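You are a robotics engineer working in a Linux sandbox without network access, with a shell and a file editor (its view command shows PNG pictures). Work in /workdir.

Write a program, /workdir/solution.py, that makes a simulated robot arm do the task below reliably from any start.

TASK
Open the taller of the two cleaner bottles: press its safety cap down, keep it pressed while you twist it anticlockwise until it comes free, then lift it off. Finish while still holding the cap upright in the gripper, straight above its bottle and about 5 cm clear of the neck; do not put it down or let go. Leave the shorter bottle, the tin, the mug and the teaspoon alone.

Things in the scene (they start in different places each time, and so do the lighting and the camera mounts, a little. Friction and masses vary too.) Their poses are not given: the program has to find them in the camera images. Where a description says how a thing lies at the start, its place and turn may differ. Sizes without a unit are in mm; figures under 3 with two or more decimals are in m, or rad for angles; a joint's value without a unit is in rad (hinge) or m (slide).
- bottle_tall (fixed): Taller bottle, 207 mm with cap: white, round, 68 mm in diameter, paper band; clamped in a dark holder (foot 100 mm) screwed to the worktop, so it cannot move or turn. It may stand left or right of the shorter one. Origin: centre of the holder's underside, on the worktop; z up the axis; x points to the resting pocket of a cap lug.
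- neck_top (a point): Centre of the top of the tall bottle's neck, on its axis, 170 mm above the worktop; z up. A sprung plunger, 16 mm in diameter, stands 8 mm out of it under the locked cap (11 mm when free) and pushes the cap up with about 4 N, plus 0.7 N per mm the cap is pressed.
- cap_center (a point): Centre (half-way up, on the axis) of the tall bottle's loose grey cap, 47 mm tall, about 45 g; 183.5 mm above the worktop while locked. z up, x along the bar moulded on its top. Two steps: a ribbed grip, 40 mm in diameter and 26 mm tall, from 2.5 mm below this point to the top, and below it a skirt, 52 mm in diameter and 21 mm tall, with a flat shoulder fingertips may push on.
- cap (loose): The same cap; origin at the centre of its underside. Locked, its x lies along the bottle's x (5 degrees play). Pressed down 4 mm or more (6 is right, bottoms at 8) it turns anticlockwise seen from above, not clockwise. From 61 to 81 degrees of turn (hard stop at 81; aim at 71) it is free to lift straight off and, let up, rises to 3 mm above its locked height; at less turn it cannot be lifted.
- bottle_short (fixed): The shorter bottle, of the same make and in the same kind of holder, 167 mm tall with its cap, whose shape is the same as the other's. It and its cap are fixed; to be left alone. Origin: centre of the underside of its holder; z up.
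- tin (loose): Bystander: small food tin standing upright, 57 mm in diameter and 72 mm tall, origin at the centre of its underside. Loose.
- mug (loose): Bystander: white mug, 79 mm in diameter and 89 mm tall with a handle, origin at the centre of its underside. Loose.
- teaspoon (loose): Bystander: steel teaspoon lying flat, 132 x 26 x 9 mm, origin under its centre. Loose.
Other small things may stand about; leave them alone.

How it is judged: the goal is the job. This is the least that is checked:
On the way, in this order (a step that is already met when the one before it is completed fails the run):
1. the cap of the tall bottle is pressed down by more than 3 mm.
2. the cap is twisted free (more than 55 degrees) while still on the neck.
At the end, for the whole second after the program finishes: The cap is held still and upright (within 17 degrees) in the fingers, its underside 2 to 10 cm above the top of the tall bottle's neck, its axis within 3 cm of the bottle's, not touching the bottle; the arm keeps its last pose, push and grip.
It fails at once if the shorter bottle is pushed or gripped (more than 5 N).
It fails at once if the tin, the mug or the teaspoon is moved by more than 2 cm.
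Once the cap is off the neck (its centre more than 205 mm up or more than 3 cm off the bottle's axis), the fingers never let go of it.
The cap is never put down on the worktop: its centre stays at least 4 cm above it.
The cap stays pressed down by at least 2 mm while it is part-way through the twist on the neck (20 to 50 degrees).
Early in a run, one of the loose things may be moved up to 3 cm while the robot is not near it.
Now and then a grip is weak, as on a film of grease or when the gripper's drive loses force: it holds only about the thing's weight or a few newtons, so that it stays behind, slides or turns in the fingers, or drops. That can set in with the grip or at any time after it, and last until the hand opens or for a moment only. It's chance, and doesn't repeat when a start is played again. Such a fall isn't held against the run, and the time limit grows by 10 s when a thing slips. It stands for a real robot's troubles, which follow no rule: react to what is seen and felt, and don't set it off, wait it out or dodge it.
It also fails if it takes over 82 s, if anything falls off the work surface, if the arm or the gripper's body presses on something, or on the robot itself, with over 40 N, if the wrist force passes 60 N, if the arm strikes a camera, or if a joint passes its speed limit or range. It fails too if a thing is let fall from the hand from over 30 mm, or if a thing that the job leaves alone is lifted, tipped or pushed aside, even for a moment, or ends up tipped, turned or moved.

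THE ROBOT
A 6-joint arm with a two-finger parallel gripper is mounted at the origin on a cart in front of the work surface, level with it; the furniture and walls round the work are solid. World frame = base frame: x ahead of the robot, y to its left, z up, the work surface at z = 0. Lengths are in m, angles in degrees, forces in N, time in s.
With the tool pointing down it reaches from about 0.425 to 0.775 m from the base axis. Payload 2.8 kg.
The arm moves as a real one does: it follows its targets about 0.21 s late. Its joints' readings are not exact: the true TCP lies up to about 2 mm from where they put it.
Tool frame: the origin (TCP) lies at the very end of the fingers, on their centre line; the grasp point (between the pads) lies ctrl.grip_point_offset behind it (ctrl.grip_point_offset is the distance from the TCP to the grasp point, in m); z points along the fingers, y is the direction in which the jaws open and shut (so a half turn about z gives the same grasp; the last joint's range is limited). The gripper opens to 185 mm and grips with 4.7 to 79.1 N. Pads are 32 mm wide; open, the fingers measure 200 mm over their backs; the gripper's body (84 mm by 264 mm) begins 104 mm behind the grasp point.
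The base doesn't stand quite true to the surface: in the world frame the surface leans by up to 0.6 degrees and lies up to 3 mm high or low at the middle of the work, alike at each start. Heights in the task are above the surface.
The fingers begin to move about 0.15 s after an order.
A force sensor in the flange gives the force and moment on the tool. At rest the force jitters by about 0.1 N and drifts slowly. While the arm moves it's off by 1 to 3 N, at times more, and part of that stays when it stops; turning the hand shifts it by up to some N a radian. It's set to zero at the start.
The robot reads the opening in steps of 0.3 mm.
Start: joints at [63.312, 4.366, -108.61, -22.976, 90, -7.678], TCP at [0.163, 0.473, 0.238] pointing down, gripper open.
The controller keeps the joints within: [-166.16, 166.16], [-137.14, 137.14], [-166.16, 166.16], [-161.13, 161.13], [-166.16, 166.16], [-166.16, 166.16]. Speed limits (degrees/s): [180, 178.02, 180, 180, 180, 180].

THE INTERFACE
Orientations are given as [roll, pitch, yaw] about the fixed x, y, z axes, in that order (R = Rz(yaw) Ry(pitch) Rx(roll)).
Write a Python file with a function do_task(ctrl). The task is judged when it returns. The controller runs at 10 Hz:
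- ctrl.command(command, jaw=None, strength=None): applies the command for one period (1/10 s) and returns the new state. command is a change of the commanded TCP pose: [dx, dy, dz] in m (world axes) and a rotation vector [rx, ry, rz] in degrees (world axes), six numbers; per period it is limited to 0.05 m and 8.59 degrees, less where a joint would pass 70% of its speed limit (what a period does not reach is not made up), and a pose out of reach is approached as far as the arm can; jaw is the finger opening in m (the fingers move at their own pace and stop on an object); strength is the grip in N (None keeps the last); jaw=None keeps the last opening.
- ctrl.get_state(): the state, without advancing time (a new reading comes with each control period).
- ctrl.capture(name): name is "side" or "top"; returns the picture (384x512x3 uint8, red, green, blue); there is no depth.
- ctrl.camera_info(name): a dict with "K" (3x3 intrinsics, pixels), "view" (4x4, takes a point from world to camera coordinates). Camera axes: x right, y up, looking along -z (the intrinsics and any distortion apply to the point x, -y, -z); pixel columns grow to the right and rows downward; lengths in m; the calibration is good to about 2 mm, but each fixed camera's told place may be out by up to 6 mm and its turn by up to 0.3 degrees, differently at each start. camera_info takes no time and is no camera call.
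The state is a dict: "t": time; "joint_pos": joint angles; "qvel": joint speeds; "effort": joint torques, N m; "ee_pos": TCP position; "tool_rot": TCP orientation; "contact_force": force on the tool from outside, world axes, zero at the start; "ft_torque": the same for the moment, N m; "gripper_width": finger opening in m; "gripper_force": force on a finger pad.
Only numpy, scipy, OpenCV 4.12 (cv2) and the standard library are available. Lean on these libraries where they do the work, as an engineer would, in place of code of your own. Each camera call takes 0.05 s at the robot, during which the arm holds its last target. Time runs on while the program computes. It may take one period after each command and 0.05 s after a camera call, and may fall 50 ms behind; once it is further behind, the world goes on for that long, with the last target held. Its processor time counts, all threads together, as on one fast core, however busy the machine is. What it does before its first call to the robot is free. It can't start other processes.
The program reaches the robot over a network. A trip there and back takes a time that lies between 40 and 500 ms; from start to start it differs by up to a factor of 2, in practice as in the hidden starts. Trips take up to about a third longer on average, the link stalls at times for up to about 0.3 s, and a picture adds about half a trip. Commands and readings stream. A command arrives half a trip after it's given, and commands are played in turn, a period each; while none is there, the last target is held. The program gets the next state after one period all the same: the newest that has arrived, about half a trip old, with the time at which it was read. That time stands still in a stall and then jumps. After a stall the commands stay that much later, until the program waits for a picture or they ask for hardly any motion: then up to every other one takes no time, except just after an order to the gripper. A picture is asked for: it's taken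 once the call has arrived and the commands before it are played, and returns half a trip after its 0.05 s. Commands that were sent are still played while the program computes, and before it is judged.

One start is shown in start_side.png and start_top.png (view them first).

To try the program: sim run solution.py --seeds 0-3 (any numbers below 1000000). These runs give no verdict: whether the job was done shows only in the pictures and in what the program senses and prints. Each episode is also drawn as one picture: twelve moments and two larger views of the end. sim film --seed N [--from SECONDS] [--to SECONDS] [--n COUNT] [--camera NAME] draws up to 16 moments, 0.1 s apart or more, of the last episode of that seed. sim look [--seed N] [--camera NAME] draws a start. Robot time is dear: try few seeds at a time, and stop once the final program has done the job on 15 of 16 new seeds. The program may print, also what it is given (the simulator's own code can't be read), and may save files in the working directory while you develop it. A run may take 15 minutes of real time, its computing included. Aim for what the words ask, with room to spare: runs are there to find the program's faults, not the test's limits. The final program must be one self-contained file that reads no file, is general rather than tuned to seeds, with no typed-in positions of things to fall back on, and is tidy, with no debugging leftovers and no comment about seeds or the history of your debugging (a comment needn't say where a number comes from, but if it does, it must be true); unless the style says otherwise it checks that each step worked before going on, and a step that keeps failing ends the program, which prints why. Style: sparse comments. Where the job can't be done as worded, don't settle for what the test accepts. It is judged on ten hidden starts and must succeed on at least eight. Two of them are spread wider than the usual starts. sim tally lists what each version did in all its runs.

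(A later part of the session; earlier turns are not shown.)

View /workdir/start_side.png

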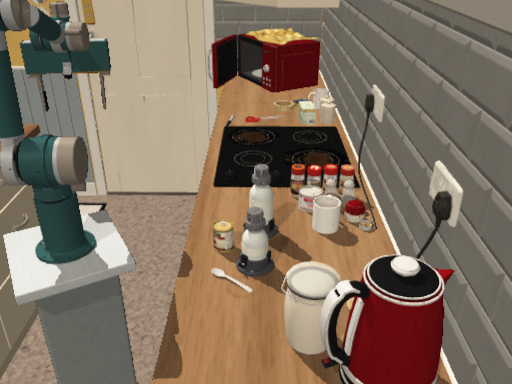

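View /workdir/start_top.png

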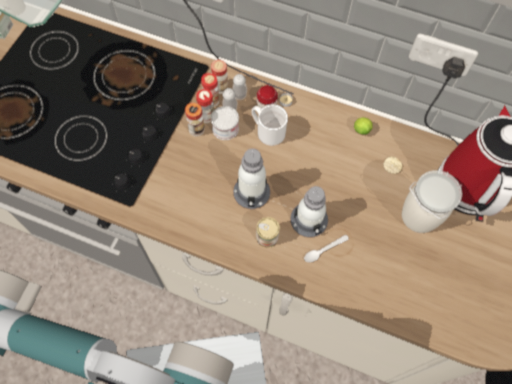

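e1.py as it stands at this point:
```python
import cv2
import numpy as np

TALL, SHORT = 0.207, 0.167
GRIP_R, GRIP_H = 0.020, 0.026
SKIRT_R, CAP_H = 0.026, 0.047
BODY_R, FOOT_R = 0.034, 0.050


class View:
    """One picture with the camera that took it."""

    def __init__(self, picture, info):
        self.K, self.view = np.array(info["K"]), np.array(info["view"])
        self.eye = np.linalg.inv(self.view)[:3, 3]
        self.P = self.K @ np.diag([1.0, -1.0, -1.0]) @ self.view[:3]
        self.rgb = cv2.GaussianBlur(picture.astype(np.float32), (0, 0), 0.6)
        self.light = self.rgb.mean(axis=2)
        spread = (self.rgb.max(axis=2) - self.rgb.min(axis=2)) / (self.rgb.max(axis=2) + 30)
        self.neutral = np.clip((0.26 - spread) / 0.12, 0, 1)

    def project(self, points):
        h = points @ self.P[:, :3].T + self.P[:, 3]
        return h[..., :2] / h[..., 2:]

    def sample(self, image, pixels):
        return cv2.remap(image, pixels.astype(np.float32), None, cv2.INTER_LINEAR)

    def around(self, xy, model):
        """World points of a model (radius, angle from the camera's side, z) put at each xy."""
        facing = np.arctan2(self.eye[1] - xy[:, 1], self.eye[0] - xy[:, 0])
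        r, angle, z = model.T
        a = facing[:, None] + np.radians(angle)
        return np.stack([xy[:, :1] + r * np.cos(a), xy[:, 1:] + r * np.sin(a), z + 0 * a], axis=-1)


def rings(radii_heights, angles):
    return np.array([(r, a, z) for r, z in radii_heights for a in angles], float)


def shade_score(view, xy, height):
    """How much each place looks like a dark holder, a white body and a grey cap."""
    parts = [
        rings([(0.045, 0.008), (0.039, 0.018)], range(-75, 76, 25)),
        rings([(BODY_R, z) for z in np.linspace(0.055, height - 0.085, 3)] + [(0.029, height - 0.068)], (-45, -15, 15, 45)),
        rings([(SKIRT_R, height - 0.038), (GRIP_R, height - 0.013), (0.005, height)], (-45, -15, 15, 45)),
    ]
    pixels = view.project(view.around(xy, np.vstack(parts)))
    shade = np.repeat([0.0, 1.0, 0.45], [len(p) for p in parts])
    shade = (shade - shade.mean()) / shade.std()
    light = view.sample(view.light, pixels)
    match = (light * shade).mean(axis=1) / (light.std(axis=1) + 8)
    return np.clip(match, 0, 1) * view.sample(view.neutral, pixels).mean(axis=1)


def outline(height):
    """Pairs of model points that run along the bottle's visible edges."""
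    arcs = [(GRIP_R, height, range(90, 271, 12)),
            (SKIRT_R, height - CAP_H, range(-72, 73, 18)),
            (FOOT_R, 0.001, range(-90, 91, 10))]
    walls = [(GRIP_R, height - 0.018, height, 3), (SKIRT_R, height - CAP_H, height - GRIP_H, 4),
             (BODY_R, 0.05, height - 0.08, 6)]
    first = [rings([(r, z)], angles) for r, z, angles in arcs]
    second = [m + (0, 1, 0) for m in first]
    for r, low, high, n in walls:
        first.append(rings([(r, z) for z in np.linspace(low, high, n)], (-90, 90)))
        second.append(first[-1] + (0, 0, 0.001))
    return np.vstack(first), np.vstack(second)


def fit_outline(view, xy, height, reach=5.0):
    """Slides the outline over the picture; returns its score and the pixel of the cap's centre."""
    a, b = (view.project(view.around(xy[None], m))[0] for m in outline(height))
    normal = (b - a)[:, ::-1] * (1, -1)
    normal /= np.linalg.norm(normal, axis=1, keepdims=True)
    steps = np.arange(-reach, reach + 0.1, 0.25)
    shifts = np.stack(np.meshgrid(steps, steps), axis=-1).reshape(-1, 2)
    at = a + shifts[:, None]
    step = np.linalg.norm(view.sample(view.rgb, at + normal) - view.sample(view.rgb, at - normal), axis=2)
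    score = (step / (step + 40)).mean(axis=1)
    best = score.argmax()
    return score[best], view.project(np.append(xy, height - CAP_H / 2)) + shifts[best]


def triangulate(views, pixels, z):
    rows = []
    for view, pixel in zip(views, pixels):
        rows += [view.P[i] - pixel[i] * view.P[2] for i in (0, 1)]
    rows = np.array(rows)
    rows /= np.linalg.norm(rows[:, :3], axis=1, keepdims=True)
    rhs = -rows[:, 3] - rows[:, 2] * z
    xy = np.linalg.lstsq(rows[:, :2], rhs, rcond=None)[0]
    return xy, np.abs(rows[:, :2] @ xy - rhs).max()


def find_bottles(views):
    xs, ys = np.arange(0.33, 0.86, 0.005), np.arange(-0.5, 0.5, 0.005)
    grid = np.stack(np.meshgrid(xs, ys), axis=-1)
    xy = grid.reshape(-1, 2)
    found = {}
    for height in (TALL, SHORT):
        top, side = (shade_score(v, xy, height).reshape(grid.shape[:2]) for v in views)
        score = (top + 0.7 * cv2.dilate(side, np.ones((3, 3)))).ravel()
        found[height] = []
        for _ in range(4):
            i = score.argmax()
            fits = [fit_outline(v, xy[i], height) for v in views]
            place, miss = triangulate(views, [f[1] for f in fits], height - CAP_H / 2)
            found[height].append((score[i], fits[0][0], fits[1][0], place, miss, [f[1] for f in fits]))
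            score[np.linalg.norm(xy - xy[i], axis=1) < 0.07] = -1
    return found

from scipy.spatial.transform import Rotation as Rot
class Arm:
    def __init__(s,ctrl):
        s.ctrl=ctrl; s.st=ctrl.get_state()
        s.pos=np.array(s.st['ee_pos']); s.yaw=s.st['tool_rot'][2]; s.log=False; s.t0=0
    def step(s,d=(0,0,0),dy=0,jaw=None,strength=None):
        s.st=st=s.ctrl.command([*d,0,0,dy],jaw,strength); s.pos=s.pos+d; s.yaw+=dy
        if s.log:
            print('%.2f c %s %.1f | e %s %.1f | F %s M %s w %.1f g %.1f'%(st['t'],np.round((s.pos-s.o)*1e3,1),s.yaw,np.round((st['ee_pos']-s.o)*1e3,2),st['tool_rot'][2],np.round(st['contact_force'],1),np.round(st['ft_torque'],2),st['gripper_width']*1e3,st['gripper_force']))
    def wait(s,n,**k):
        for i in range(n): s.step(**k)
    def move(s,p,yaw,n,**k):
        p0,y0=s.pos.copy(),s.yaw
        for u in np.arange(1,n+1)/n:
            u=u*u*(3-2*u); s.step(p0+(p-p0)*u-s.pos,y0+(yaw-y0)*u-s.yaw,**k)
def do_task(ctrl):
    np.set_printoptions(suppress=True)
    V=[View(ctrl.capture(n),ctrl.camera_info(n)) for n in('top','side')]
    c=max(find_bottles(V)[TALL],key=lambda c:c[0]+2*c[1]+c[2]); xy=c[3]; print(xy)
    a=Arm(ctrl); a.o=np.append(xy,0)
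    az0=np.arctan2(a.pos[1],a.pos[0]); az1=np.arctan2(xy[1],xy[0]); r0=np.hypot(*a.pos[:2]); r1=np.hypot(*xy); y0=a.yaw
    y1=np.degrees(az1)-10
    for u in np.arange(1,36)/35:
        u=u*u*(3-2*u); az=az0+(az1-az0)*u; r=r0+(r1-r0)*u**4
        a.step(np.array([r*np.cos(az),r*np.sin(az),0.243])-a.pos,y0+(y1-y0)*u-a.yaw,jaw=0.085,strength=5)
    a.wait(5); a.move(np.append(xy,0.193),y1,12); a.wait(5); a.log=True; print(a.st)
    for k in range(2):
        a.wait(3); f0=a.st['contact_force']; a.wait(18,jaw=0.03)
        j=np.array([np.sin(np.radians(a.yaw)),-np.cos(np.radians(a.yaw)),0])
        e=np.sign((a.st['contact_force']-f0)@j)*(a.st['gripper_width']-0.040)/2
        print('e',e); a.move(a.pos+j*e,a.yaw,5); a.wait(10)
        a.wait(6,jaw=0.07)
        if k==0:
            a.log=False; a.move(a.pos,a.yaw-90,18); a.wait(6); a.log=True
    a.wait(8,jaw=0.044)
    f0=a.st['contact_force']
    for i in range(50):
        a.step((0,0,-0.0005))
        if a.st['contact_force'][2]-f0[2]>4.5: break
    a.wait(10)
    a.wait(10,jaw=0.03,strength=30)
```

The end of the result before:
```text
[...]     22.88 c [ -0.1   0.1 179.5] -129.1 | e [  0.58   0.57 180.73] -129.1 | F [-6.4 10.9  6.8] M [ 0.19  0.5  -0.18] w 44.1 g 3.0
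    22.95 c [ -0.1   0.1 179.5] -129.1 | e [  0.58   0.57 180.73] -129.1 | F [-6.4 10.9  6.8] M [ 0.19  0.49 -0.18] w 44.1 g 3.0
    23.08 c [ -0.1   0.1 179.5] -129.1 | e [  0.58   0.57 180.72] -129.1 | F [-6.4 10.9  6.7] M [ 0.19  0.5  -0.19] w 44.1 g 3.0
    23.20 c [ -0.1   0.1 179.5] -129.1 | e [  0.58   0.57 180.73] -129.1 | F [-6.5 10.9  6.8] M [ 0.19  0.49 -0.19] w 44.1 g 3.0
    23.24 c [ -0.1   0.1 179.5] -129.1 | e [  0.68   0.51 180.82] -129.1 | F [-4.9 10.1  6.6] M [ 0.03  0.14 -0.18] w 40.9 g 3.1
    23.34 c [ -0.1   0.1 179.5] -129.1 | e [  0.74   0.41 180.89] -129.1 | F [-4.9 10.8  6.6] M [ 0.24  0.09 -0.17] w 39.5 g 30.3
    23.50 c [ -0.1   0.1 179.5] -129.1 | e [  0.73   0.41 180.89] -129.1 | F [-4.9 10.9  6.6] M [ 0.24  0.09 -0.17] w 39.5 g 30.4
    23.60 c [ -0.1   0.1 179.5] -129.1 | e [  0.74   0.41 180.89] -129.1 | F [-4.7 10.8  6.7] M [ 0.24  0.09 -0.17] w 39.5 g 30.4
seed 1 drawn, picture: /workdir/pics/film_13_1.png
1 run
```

```bash
cd /workdir; python3 -c "import matplotlib; print(matplotlib.__version__)"; python3 - <<'E'
s=open('e1.py').read()
i=s.index("a.log=True; print(a.st)")
s=s[:i]+'''p0=a.pos.copy()
    for k in range(2):
        j=np.array([np.sin(np.radians(a.yaw)),-np.cos(np.radians(a.yaw)),0]); ms=[]
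        for off in (-6,-2,2,6):
            a.move(p0+j*off*1e-3,a.yaw,4,jaw=0.075); a.wait(9); s0=a.st; a.wait(11,jaw=0.03); s1=a.st
            dF=s1['contact_force']-s0['contact_force']; dM=s1['ft_torque']-s0['ft_torque']
            print(k,off,'pos %.2f -> %.2f'%((s0['ee_pos']-p0)@j*1e3,(s1['ee_pos']-p0)@j*1e3),'F',dF.round(1),'Fj %.1f'%(dF@j),'Mj %.2f'%(dM@np.cross(j,[0,0,1])),'w %.1f g %.1f'%(s1['gripper_width']*1e3,s1['gripper_force']))
            ms.append((s1['ee_pos']-p0)@j+np.sign(dF@j)*(s1['gripper_width']-0.04)/2)
            a.wait(2,jaw=0.075)
        p0=p0+j*(ms[0]+ms[-1])/2; print(ms)
        a.move(p0,a.yaw-90*(k==0),16); a.wait(3)
    a.wait(8,jaw=0.044)
    f0=a.st['contact_force']; zs=[]
    for i in range(50):
        a.step((0,0,-0.0004))
        if a.st['contact_force'][2]-f0[2]>2.5: break
    zc=a.st['ee_pos'][2]; print('contact',zc)
    a.wait(8); a.log=True
    a.wait(7,jaw=0.03,strength=30)
    a.move(a.pos+(0,0,zc-0.006-a.st['ee_pos'][2]),a.yaw,5); a.wait(9)
    m0=a.st['ft_torque'][2]
    for i in range(70):
        a.step(dy=2 if i<35 else 1)
        if i>35 and abs(a.st['ft_torque'][2]-m0)>0.4 or i>58: break
    a.wait(10); a.move(a.pos,a.yaw-10,6); a.wait(8)
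    for i in range(25): a.step((0,0,0.0007))
    a.wait(8); a.log=False
    a.move(a.pos+(0,0,0.05),a.yaw,15); a.wait(10); a.log=True; a.wait(1)
'''
open('e2.py','w').write(s)
E
sim run e2.py --seeds 2
```

```text
seed 2: ran (52.58 s, 0.44 s of it while the program computed)
  peaks (forces smoothed over 0.04 s; joint_speed as a share of its limit): {'wrist_N': 31.84, 'joint_speed': 0.43}
  printed:
    [ 0.45129325 -0.11846451]
    0 -6 pos -5.88 -> -5.56 F [-2.7 -3.3  7.9] Fj 4.2 Mj 1.37 w 41.5 g 6.4
    0 -2 pos -3.19 -> -3.18 F [1.7 0.6 2.2] Fj -1.3 Mj -0.40 w 42.6 g 4.7
    0 2 pos 1.27 -> 1.71 F [-0.8  0.1  0.2] Fj 0.2 Mj 0.09 w 40.9 g 4.9
    0 6 pos 5.67 -> 5.48 F [-0.1 -0.7  0. ] Fj 0.7 Mj 0.01 w 39.7 g 5.0
    [np.float64(-0.004827815221642828), np.float64(-0.004491543333273379), np.float64(0.002157157737827488), np.float64(0.005356001960138258)]
    1 -6 pos -5.68 -> -5.26 F [-8.7  3.5  4.8] Fj 9.4 Mj 2.60 w 41.5 g 5.4
    1 -2 pos -2.35 -> -1.71 F [-4.7  2.   3.1] Fj 5.1 Mj 1.33 w 40.6 g 5.1
    1 2 pos 1.79 -> 1.98 F [-1.   0.2  0.5] Fj 1.0 Mj 0.19 w 39.7 g 5.0
    1 6 pos 5.75 -> 5.87 F [-1.1 -1.1  0.4] Fj 0.5 Mj 0.12 w 39.7 g 5.0
    [np.float64(-0.004521306685938779), np.float64(-0.0014103325248639735), np.float64(0.0018547374825037995), np.float64(0.0057417916183858326)]
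    contact 0.1927180851585059
    35.13 c [ -0.7   0.  187.4] -114.7 | e [ -0.48   0.45 188.35] -114.7 | F [-3.9  1.3 -0.4] M [-0.04 -0.02  0.01] w 44.1 g 0.0
    35.31 c [ -0.7   0.  187.4] -114.7 | e [ -0.46   0.45 188.23] -114.7 | F [-3.6  1.3 -0.1] M [-0.04 -0.02  0.  ] w 44.1 g 0.0
    35.40 c [ -0.7   0.  187.4] -114.7 | e [ -0.45   0.44 188.23] -114.7 | F [-3.6  1.3 -0.1] M [-0.04 -0.02  0.01] w 44.1 g 0.0
    35.54 c [ -0.7   0.  187.4] -114.7 | e [ -0.46   0.44 188.21] -114.7 | F [-3.7  1.3 -0.3] M [-0.05 -0.01  0.01] w 44.1 g 0.0
    35.63 c [ -0.7   0.  187.4] -114.7 | e [ -0.45   0.44 188.21] -114.7 | F [-3.7  1.3 -0.2] M [-0.04 -0.02  0.01] w 44.1 g 0.0
    35.70 c [ -0.7   0.  187.4] -114.7 | e [ -0.46   0.44 188.2 ] -114.7 | F [-3.7  1.3 -0.1] M [-0.04 -0.02  0.01] w 44.1 g 0.0
    35.80 c [ -0.7   0.  187.4] -114.7 | e [ -0.46   0.44 188.2 ] -114.7 | F [-3.6  1.4 -0.4] M [-0.04 -0.02  0.01] w 44.1 g 0.0
    35.84 c [ -0.7   0.  187.2] -114.7 | e [ -0.46   0.44 188.2 ] -114.7 | F [-3.5  1.3 -0.3] M [-0.04 -0.02  0.01] w 44.1 g 0.0
    35.94 c [ -0.7   0.  186.9] -114.7 | e [ -0.54   0.5  188.13] -114.7 | F [-10.2   4.8   3.7] M [ 0.91  1.97 -0.05] w 40.0 g 12.9
    36.04 c [ -0.7   0.  186.4] -114.7 | e [ -0.62   0.52 188.05] -114.7 | F [-9.2  4.3  6.1] M [ 0.69  1.61 -0.04] w 39.5 g 30.0
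    36.23 c [ -0.7   0.  186.1] -114.7 | e [ -0.63   0.53 188.04] -114.7 | F [-9.2  4.1  6. ] M [ 0.7   1.62 -0.04] w 39.5 g 30.0
    36.30 c [ -0.7   0.  185.9] -114.7 | e [ -0.63   0.53 188.04] -114.7 | F [-9.3  4.1  6. ] M [ 0.7   1.61 -0.04] w 39.5 g 30.0
    36.40 c [ -0.7   0.  185.9] -114.7 | e [ -0.63   0.53 188.04] -114.7 | F [-9.4  4.3  6. ] M [ 0.7   1.61 -0.04] w 39.5 g 30.0
    36.52 c [ -0.7   0.  185.9] -114.7 | e [ -0.63   0.53 188.04] -114.7 | F [-9.3  4.2  6.1] M [ 0.7   1.61 -0.05] w 39.5 g 30.0
    36.62 c [ -0.7   0.  185.9] -114.7 | e [ -0.63   0.53 188.04] -114.7 | F [-9.3  4.1  6.2] M [ 0.69  1.61 -0.04] w 39.5 g 30.0
    36.73 c [ -0.7   0.  185.9] -114.7 | e [ -0.63   0.53 188.03] -114.7 | F [-9.4  4.1  6. ] M [ 0.7   1.61 -0.05] w 39.5 g 30.0
    36.83 c [ -0.7   0.  185.9] -114.7 | e [ -0.61   0.53 187.99] -114.7 | F [-10.2   4.6   7.2] M [ 0.79  1.86 -0.04] w 39.5 g 30.0
    36.92 c [ -0.7   0.  185.9] -114.7 | e [ -0.62   0.52 187.71] -114.7 | F [-10.3   4.5   7.8] M [ 0.8   1.93 -0.04] w 39.5 g 30.0
    36.96 c [ -0.7   0.  185.9] -114.7 | e [ -0.62   0.52 187.57] -114.7 | F [-10.3   4.6   8.1] M [ 0.81  1.94 -0.04] w 39.5 g 30.0
    37.06 c [ -0.7   0.  185.9] -114.7 | e [ -0.62   0.53 187.26] -114.7 | F [-10.3   5.    8.4] M [ 0.82  1.99 -0.04] w 39.5 g 30.1
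    37.12 c [ -0.7   0.  185.9] -114.7 | e [ -0.62   0.52 187.15] -114.7 | F [-10.3   5.1   8.6] M [ 0.84  2.02 -0.04] w 39.5 g 30.1
    37.21 c [ -0.7   0.  185.9] -112.7 | e [ -0.62   0.53 187.06] -114.7 | F [-10.6   4.9   8.5] M [ 0.86  2.06 -0.05] w 39.5 g 30.1
    37.43 c [ -0.7   0.  185.9] -110.7 | e [ -0.62   0.53 187.01] -114.7 | F [-10.8   5.3   8.9] M [ 0.88  2.11 -0.05] w 39.5 g 30.1
    37.47 c [ -0.7   0.  185.9] -108.7 | e [ -0.61   0.53 187.01] -114.7 | F [-10.8   5.4   8.8] M [ 0.88  2.11 -0.05] w 39.5 g 30.1
    37.57 c [ -0.7   0.  185.9] -106.7 | e [ -0.62   0.52 187.01] -114.7 | F [-10.7   5.1   8.9] M [ 0.87  2.11 -0.04] w 39.5 g 30.1
    37.59 c [ -0.7   0.  185.9] -104.7 | e [ -0.62   0.53 187.01] -114.7 | F [-10.7   5.2   8.9] M [ 0.87  2.12 -0.05] w 39.5 g 30.1
    37.83 c [ -0.7   0.  185.9] -102.7 | e [ -0.62   0.53 187.  ] -114.7 | F [-10.5   5.2   8.7] M [ 0.85  2.05 -0.05] w 39.5 g 30.1
    37.93 c [ -0.7   0.  185.9] -100.7 | e [ -0.64   0.55 186.97] -114.4 | F [-11.7   5.8   8.4] M [ 1.03  2.24 -0.1 ] w 39.5 g 30.1
    38.03 c [ -0.7   0.  185.9] -98.7 | e [ -0.75   0.69 186.82] -113.4 | F [-11.4   6.    8.1] M [ 1.18  2.18 -0.15] w 39.5 g 30.0
    38.11 c [ -0.7   0.  185.9] -96.7 | e [ -0.8    0.84 186.71] -112.4 | F [-12.1   6.3   8.2] M [ 1.43  2.43 -0.23] w 39.5 g 30.1
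    38.17 c [ -0.7   0.  185.9] -94.7 | e [ -0.83   0.93 186.65] -111.7 | F [-13.7   8.    8.7] M [ 1.65  2.72 -0.33] w 39.5 g 30.1
    38.27 c [ -0.7   0.  185.9] -92.7 | e [ -0.93   1.1  186.5 ] -110.2 | F [-15.4   7.2   8.7] M [ 1.79  3.18 -0.16] w 39.7 g 30.1
    38.42 c [ -0.7   0.  185.9] -90.7 | e [ -1.3    1.55 185.82] -107.4 | F [-15.1   9.5   6.7] M [ 2.35  3.22 -0.33] w 39.7 g 30.1
    38.46 c [ -0.7   0.  185.9] -88.7 | e [ -1.38   1.64 185.7 ] -106.7 | F [-16.2  10.3   7.5] M [ 2.57  3.61 -0.35] w 39.7 g 30.2
    38.56 c [ -0.7   0.  185.9] -86.7 | e [ -1.55   1.85 185.48] -104.7 | F [-21.3  13.9  11.6] M [ 3.22  4.93 -0.5 ] w 39.7 g 30.3
    38.68 c [ -0.7   0.  185.9] -84.7 | e [ -1.89   1.49 184.92] -102.2 | F [-12.    2.   -5.1] M [ 0.01  1.93 -0.03] w 39.5 g 29.8
    38.81 c [ -0.7   0.  185.9] -82.7 | e [ -2.11   1.64 184.5 ] -99.7 | F [-12.6   4.5  -4. ] M [ 0.65  2.37 -0.15] w 39.5 g 29.9
    38.91 c [ -0.7   0.  185.9] -80.7 | e [ -2.23   1.73 184.36] -97.7 | F [-16.8   6.3  -0.1] M [ 1.3   3.28 -0.2 ] w 39.5 g 29.9
    39.04 c [ -0.7   0.  185.9] -78.7 | e [ -2.4    1.77 184.22] -95.1 | F [-21.5   7.1   3.6] M [ 1.59  4.6  -0.23] w 39.7 g 30.0
    39.10 c [ -0.7   0.  185.9] -76.7 | e [ -2.47   1.78 184.15] -93.9 | F [-23.1   7.2   4.2] M [ 1.62  5.16 -0.24] w 39.7 g 30.1
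    39.17 c [ -0.7   0.  185.9] -74.7 | e [ -2.56   1.79 184.08] -92.6 | F [-26.    7.5   6.4] M [ 1.64  5.83 -0.26] w 39.7 g 30.1
    39.31 c [ -0.7   0.  185.9] -72.7 | e [ -2.79   1.68 183.92] -89.7 | F [-29.3   6.8   8.7] M [ 1.75  6.7  -0.28] w 39.7 g 30.2
    39.41 c [ -0.7   0.  185.9] -70.7 | e [ -2.96   1.57 183.81] -87.7 | F [-30.2   6.8   9.6] M [ 1.68  7.08 -0.26] w 39.7 g 30.2
    39.53 c [ -0.7   0.  185.9] -68.7 | e [ -3.17   1.43 183.68] -85.2 | F [-31.4   7.5   8.8] M [ 1.6   7.48 -0.3 ] w 39.7 g 30.3
    39.61 c [ -0.7   0.  185.9] -66.7 | e [ -3.28   1.36 183.6 ] -83.7 | F [-32.6   6.4   9.2] M [ 1.47  7.62 -0.27] w 39.7 g 30.3
    39.71 c [ -0.7   0.  185.9] -64.7 | e [ -3.42   1.29 183.51] -81.7 | F [-33.    6.2  10. ] M [ 1.54  7.96 -0.32] w 39.7 g 30.3
    39.83 c [ -0.7   0.  185.9] -62.7 | e [ -3.58   1.23 183.4 ] -79.2 | F [-33.1   6.6   9.1] M [ 1.34  7.84 -0.31] w 39.7 g 30.3
    39.92 c [ -0.7   0.  185.9] -60.7 | e [ -3.67   1.18 183.35] -77.4 | F [-34.2   6.    9. ] M [ 1.29  7.94 -0.3 ] w 39.7 g 30.2
    40.00 c [ -0.7   0.  185.9] -58.7 | e [ -3.72   1.09 183.33] -75.9 | F [-33.3   4.2   7.6] M [ 1.05  7.69 -0.27] w 39.7 g 30.2
    40.12 c [ -0.7   0.  185.9] -56.7 | e [ -3.76   0.93 183.35] -73.4 | F [-31.6   3.    6.7] M [ 0.71  7.36 -0.26] w 39.7 g 30.2
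    40.23 c [ -0.7   0.  185.9] -54.7 | e [ -3.79   0.84 183.37] -71.4 | F [-32.    2.5   8.8] M [ 0.72  7.64 -0.29] w 39.7 g 30.2
    40.29 c [ -0.7   0.  185.9] -52.7 | e [ -3.83   0.74 183.37] -70.1 | F [-31.4   2.4   6.8] M [ 0.46  7.43 -0.27] w 39.7 g 30.2
    40.39 c [ -0.7   0.  185.9] -50.7 | e [ -3.88   0.63 183.36] -68.1 | F [-31.2   1.9   6.9] M [ 0.34  7.55 -0.29] w 39.7 g 30.2
    40.52 c [ -0.7   0.  185.9] -48.7 | e [ -3.96   0.4  183.36] -65.6 | F [-30.9  -0.    4.7] M [-0.11  6.92 -0.24] w 39.7 g 30.1
    40.62 c [ -0.7   0.  185.9] -46.7 | e [ -4.02   0.32 183.35] -63.7 | F [-32.3   0.7   6.3] M [-0.07  7.44 -0.33] w 39.7 g 30.2
    40.73 c [ -0.7   0.  185.9] -44.7 | e [ -4.08   0.19 183.34] -61.7 | F [-32.   -0.7   5. ] M [-0.25  7.43 -0.29] w 39.7 g 30.2
    40.77 c [ -0.7   0.  185.9] -43.7 | e [ -4.1    0.14 183.34] -60.7 | F [-31.2  -1.1   4.6] M [-0.39  7.29 -0.27] w 39.7 g 30.2
    40.88 c [ -0.7   0.  185.9] -42.7 | e [ -4.13  -0.03 183.36] -58.7 | F [-29.4  -1.4   3.8] M [-0.46  6.82 -0.26] w 39.7 g 30.1
    41.03 c [ -0.7   0.  185.9] -41.7 | e [ -4.13  -0.2  183.4 ] -55.6 | F [-28.9  -3.    4.5] M [-0.72  6.66 -0.22] w 39.7 g 30.1
    41.10 c [ -0.7   0.  185.9] -40.7 | e [ -4.13  -0.28 183.43] -54.3 | F [-27.3  -5.    4.4] M [-1.18  6.14 -0.09] w 39.7 g 30.1
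    41.20 c [ -0.7   0.  185.9] -39.7 | e [ -4.11  -0.36 183.48] -52.3 | F [-26.7  -4.1   6.6] M [-1.09  6.06 -0.17] w 39.7 g 30.1
    41.33 c [ -0.7   0.  185.9] -38.7 | e [ -4.1   -0.44 183.51] -49.8 | F [-25.7  -3.9   7.8] M [-1.12  5.98 -0.19] w 39.7 g 30.2
    41.44 c [ -0.7   0.  185.9] -37.7 | e [ -4.08  -0.52 183.56] -47.5 | F [-24.6  -5.7   8.1] M [-1.44  5.57 -0.2 ] w 39.7 g 30.2
    41.54 c [ -0.7   0.  185.9] -36.7 | e [ -4.09  -0.58 183.57] -45.8 | F [-23.   -6.5   8.6] M [-1.44  5.53 -0.19] w 39.7 g 30.2
    41.58 c [ -0.7   0.  185.9] -35.7 | e [ -4.1   -0.6  183.58] -45.3 | F [-23.4  -6.1   8.5] M [-1.46  5.52 -0.21] w 39.7 g 30.2
    41.67 c [ -0.7   0.  185.9] -34.7 | e [ -4.11  -0.64 183.58] -44.0 | F [-23.9  -6.2   8.6] M [-1.57  5.46 -0.22] w 39.7 g 30.2
    41.79 c [ -0.7   0.  185.9] -33.7 | e [ -4.11  -0.72 183.6 ] -42.7 | F [-22.1  -6.9   6.8] M [-1.83  4.87 -0.16] w 39.7 g 30.1
    41.89 c [ -0.7   0.  185.9] -32.7 | e [ -4.12  -0.76 183.61] -41.7 | F [-22.5  -6.6   8. ] M [-1.68  4.89 -0.18] w 39.7 g 30.1
    41.96 c [ -0.7   0.  185.9] -31.7 | e [ -4.11  -0.79 183.62] -41.0 | F [-22.   -5.9   8.3] M [-1.69  4.92 -0.2 ] w 39.7 g 30.1
    42.06 c [ -0.7   0.  185.9] -30.7 | e [ -4.13  -0.82 183.61] -40.0 | F [-22.   -6.2   8.9] M [-1.76  4.92 -0.2 ] w 39.7 g 30.1
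    42.22 c [ -0.7   0.  185.9] -29.7 | e [ -4.14  -0.88 183.62] -38.4 | F [-21.6  -7.1   8.9] M [-1.79  4.93 -0.27] w 39.7 g 30.1
    42.28 c [ -0.7   0.  185.9] -28.7 | e [ -4.15  -0.88 183.6 ] -37.7 | F [-22.5  -6.8  10.1] M [-1.73  5.08 -0.36] w 39.7 g 30.1
    42.38 c [ -0.7   0.  185.9] -27.7 | e [ -4.17  -0.89 183.59] -36.8 | F [-22.9  -6.5  10.1] M [-1.57  5.43 -0.56] w 39.7 g 30.1
    42.51 c [ -0.7   0.  185.9] -27.7 | e [ -4.2   -0.9  183.58] -35.6 | F [-24.5  -5.3  10.7] M [-1.3   5.89 -0.84] w 39.7 g 30.2
    42.64 c [ -0.7   0.  185.9] -27.7 | e [ -4.19  -1.04 183.62] -34.3 | F [-22.6  -7.   11.1] M [-1.55  5.38 -0.89] w 39.7 g 30.2
    42.73 c [ -0.7   0.  185.9] -27.7 | e [ -4.21  -1.04 183.6 ] -33.4 | F [-25.2  -5.5  11.4] M [-1.38  5.83 -1.15] w 39.7 g 30.2
    42.83 c [ -0.7   0.  185.9] -27.7 | e [ -4.15  -1.23 183.71] -32.4 | F [-20.5  -8.7  12.4] M [-2.09  4.61 -0.74] w 39.7 g 30.1
    42.91 c [ -0.7   0.  185.9] -27.7 | e [ -4.16  -1.26 183.74] -31.7 | F [-22.8  -7.2  15.9] M [-1.66  5.17 -1.15] w 39.7 g 30.2
    43.01 c [ -0.7   0.  185.9] -27.7 | e [ -4.21  -1.3  183.7 ] -30.7 | F [-23.9  -8.3  14.3] M [-2.03  5.43 -0.88] w 39.7 g 30.2
    43.14 c [ -0.7   0.  185.9] -27.7 | e [ -4.19  -1.43 183.75] -29.4 | F [-21.8  -7.8  13.4] M [-1.85  4.97 -1.19] w 39.7 g 30.1
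    43.23 c [ -0.7   0.  185.9] -27.7 | e [ -4.23  -1.47 183.72] -28.7 | F [-22.9  -8.5  12.1] M [-2.05  5.28 -1.12] w 39.7 g 30.1
    43.31 c [ -0.7   0.  185.9] -27.7 | e [ -4.23  -1.46 183.72] -28.4 | F [-23.8  -8.4  12.5] M [-1.92  5.46 -1.27] w 39.7 g 30.1
    43.39 c [ -0.7   0.  185.9] -27.7 | e [ -4.24  -1.46 183.71] -28.2 | F [-23.2  -8.2  12.7] M [-1.9   5.45 -1.29] w 39.5 g 30.1
    43.48 c [ -0.7   0.  185.9] -28.4 | e [ -4.26  -1.49 183.7 ] -28.1 | F [-22.3  -8.5  11.5] M [-2.09  5.24 -1.06] w 39.5 g 30.1
    43.61 c [ -0.7   0.  185.9] -30.3 | e [ -4.26  -1.5  183.7 ] -28.0 | F [-22.7  -8.2  12.1] M [-2.06  5.33 -1.11] w 39.5 g 30.1
    43.71 c [ -0.7   0.  185.9] -32.7 | e [ -4.26  -1.5  183.7 ] -28.0 | F [-22.8  -8.2  12.1] M [-2.06  5.35 -1.13] w 39.5 g 30.1
    43.80 c [ -0.7   0.  185.9] -35.1 | e [ -4.26  -1.5  183.7 ] -28.0 | F [-22.8  -8.2  12. ] M [-2.05  5.34 -1.13] w 39.5 g 30.1
    43.80 c [ -0.7   0.  185.9] -37.0 | e [ -4.26  -1.5  183.7 ] -28.0 | F [-22.8  -8.2  12. ] M [-2.05  5.34 -1.13] w 39.5 g 30.1
    43.97 c [ -0.7   0.  185.9] -37.7 | e [ -4.26  -1.5  183.7 ] -28.0 | F [-22.6  -8.3  12.2] M [-2.05  5.35 -1.12] w 39.5 g 30.1
    44.13 c [ -0.7   0.  185.9] -37.7 | e [ -4.26  -1.49 183.7 ] -28.0 | F [-22.7  -8.4  12.1] M [-2.05  5.36 -1.13] w 39.5 g 30.1
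    44.22 c [ -0.7   0.  185.9] -37.7 | e [ -4.26  -1.49 183.7 ] -28.1 | F [-22.5  -8.9  11.4] M [-2.14  5.14 -0.99] w 39.5 g 30.1
    44.32 c [ -0.7   0.  185.9] -37.7 | e [ -4.22  -1.51 183.73] -29.0 | F [-19.8 -10.   10.3] M [-2.45  4.38 -0.58] w 39.5 g 30.1
    44.39 c [ -0.7   0.  185.9] -37.7 | e [ -4.2   -1.52 183.75] -30.0 | F [-18.2 -10.4   9.5] M [-2.67  3.95 -0.29] w 39.5 g 30.1
    44.49 c [ -0.7   0.  185.9] -37.7 | e [ -4.17  -1.53 183.77] -31.8 | F [-16.5 -11.8   9.5] M [-2.81  3.56 -0.03] w 39.7 g 30.1
    44.55 c [ -0.7   0.  185.9] -37.7 | e [ -4.13  -1.54 183.8 ] -33.0 | F [-17.1 -10.7   7.9] M [-2.75  3.58  0.04] w 39.7 g 30.1
    44.65 c [ -0.7   0.  185.9] -37.7 | e [ -4.08  -1.55 183.85] -34.9 | F [-16.9  -9.9   8.8] M [-2.71  3.61  0.06] w 39.7 g 30.1
    44.79 c [ -0.7   0.  185.9] -37.7 | e [ -4.05  -1.54 183.87] -36.6 | F [-16.5  -9.8   9.5] M [-2.58  3.55  0.08] w 39.7 g 30.1
    44.92 c [ -0.7   0.  186.6] -37.7 | e [ -4.04  -1.53 183.87] -37.2 | F [-17.1  -9.6   9.6] M [-2.47  3.53  0.05] w 39.7 g 30.1
    45.02 c [ -0.7   0.  187.3] -37.7 | e [ -4.04  -1.54 183.87] -37.4 | F [-17.   -9.8   9.6] M [-2.52  3.49  0.08] w 39.7 g 30.1
    45.12 c [ -0.7   0.  188. ] -37.7 | e [ -4.04  -1.53 183.86] -37.5 | F [-16.8  -9.2   9.6] M [-2.43  3.52  0.05] w 39.7 g 30.1
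    45.24 c [ -0.7   0.  188.7] -37.7 | e [ -4.04  -1.53 183.87] -37.6 | F [-16.9  -9.4   9.6] M [-2.45  3.52  0.05] w 39.7 g 30.1
    45.34 c [ -0.7   0.  189.4] -37.7 | e [ -4.04  -1.53 183.86] -37.6 | F [-16.8  -9.4   9.6] M [-2.44  3.52  0.06] w 39.7 g 30.1
    45.44 c [ -0.7   0.  190.1] -37.7 | e [ -4.04  -1.53 183.87] -37.6 | F [-16.8  -9.3   9.5] M [-2.45  3.51  0.05] w 39.7 g 30.1
    45.49 c [ -0.7   0.  190.8] -37.7 | e [ -4.04  -1.53 183.86] -37.6 | F [-16.6  -9.3   9.5] M [-2.45  3.51  0.05] w 39.7 g 30.1
    45.62 c [ -0.7   0.  191.5] -37.7 | e [ -4.04  -1.53 183.87] -37.6 | F [-16.6  -9.5   9.5] M [-2.45  3.52  0.06] w 39.7 g 30.1
    45.70 c [ -0.7   0.  192.2] -37.7 | e [ -4.04  -1.53 183.87] -37.6 | F [-16.6  -9.2   9.4] M [-2.44  3.51  0.05] w 39.7 g 30.1
    45.80 c [ -0.7   0.  192.9] -37.7 | e [ -4.02  -1.54 183.9 ] -37.6 | F [-17.9  -9.1   7.6] M [-2.37  3.75  0.05] w 39.7 g 30.1
    45.88 c [ -0.7   0.  193.6] -37.7 | e [ -4.07  -1.51 183.95] -37.6 | F [-17.6  -9.    6.9] M [-2.35  3.61  0.04] w 39.7 g 30.1
    45.98 c [ -0.7   0.  194.3] -37.7 | e [ -4.18  -1.44 184.08] -37.6 | F [-16.5  -8.6   5.7] M [-2.2   3.39  0.03] w 39.5 g 30.0
    46.10 c [ -0.7   0.  195. ] -37.7 | e [ -4.39  -1.27 184.5 ] -37.6 | F [-14.7  -7.    3.6] M [-1.72  2.95 -0.02] w 39.5 g 30.0
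    46.21 c [ -0.7   0.  195.7] -37.7 | e [ -4.38  -1.25 185.18] -37.6 | F [-13.5  -6.5   3.2] M [-1.6   2.76 -0.04] w 39.5 g 30.0
    46.31 c [ -0.7   0.  196.4] -37.7 | e [ -4.34  -1.25 185.89] -37.6 | F [-13.1  -6.4   2.1] M [-1.49  2.6  -0.04] w 39.5 g 30.0
    46.42 c [ -0.7   0.  197.1] -37.7 | e [ -4.29  -1.25 186.64] -37.6 | F [-12.6  -5.6   2.2] M [-1.42  2.4  -0.04] w 39.5 g 30.0
    46.52 c [ -0.7   0.  197.8] -37.7 | e [ -4.25  -1.25 187.35] -37.6 | F [-11.7  -6.1   1.7] M [-1.46  2.29 -0.03] w 39.5 g 30.0
    46.64 c [ -0.7   0.  198.5] -37.7 | e [ -4.2   -1.23 188.21] -37.6 | F [-11.2  -5.6   0.3] M [-1.41  2.08 -0.04] w 39.5 g 30.0
    46.69 c [ -0.7   0.  199.2] -37.7 | e [ -4.18  -1.22 188.55] -37.6 | F [-11.3  -5.9   0.3] M [-1.5   2.07 -0.04] w 39.5 g 30.0
    46.77 c [ -0.7   0.  199.9] -37.7 | e [ -4.15  -1.22 189.13] -37.6 | F [-10.9  -5.8   0.2] M [-1.45  1.94 -0.04] w 39.5 g 30.0
    46.89 c [ -0.7   0.  200.6] -37.7 | e [ -4.13  -1.21 189.92] -37.6 | F [-9.8 -6.3  0.1] M [-1.51  1.82 -0.02] w 39.5 g 30.0
    46.99 c [ -0.7   0.  201.3] -37.7 | e [ -4.1   -1.19 190.6 ] -37.6 | F [-9.5 -7.  -0.7] M [-1.58  1.73 -0.03] w 39.5 g 30.0
    47.11 c [ -0.7   0.  202. ] -37.7 | e [ -4.07  -1.18 191.39] -37.6 | F [-9.2 -6.5 -1.6] M [-1.52  1.56 -0.02] w 39.5 g 30.0
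    47.22 c [ -0.7   0.  202.7] -37.7 | e [ -4.1   -1.14 192.06] -37.6 | F [-8.7 -7.1 -3.5] M [-1.6   1.32 -0.02] w 39.5 g 29.9
    47.32 c [ -0.7   0.  203.4] -37.7 | e [ -4.18  -1.05 192.55] -37.6 | F [-7.8 -7.5 -3.3] M [-1.69  1.2  -0.02] w 39.5 g 29.9
    47.43 c [ -0.7   0.  203.4] -37.7 | e [ -4.11  -1.07 193.41] -37.6 | F [-7.7 -7.6 -2.9] M [-1.68  1.19 -0.02] w 39.5 g 29.9
    47.52 c [ -0.7   0.  203.4] -37.7 | e [ -4.05  -1.07 194.04] -37.6 | F [-8.2 -7.7 -2.8] M [-1.67  1.15 -0.02] w 39.5 g 29.9
    47.62 c [ -0.7   0.  203.4] -37.7 | e [ -3.99  -1.06 194.77] -37.6 | F [-7.6 -7.5 -3.3] M [-1.65  1.09 -0.01] w 39.5 g 29.9
    47.73 c [ -0.7   0.  203.4] -37.7 | e [ -3.91  -1.06 195.59] -37.6 | F [-7.1 -7.3 -2.6] M [-1.63  1.03 -0.02] w 39.5 g 29.9
    47.83 c [ -0.7   0.  203.4] -37.7 | e [ -3.78  -1.02 196.39] -37.6 | F [-6.7 -7.1 -2.5] M [-1.59  0.88 -0.03] w 39.5 g 29.9
    47.93 c [ -0.7   0.  203.4] -37.7 | e [ -3.52  -0.97 197.34] -37.6 | F [-5.6 -5.5 -2.6] M [-1.51  0.68 -0.02] w 39.5 g 29.9
    48.01 c [ -0.7   0.  203.4] -37.7 | e [ -3.19  -0.74 198.08] -37.6 | F [-4.  -4.8 -1.8] M [-1.13  0.36 -0.02] w 39.5 g 29.9
    48.08 c [ -0.7   0.  203.4] -37.7 | e [ -2.49  -0.05 199.1 ] -37.6 | F [-2.7 -2.9 -1.6] M [-0.56 -0.08 -0.02] w 39.5 g 29.9
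    50.69 c [ -0.7   0.  253.4] -37.7 | e [ -0.46   0.57 253.98] -37.7 | F [-3.  -0.4 -0.9] M [-0.02 -0.02 -0.02] w 39.5 g 29.9
seed 2 drawn, picture: /workdir/pics/film_14_2.png
1 run
Traceback (most recent call last):
  File "<string>", line 1, in <module>
    import matplotlib; print(matplotlib.__version__)
    ^^^^^^^^^^^^^^^^^
ModuleNotFoundError: No module named 'matplotlib'
```

View /workdir/pics/film_14_2.png

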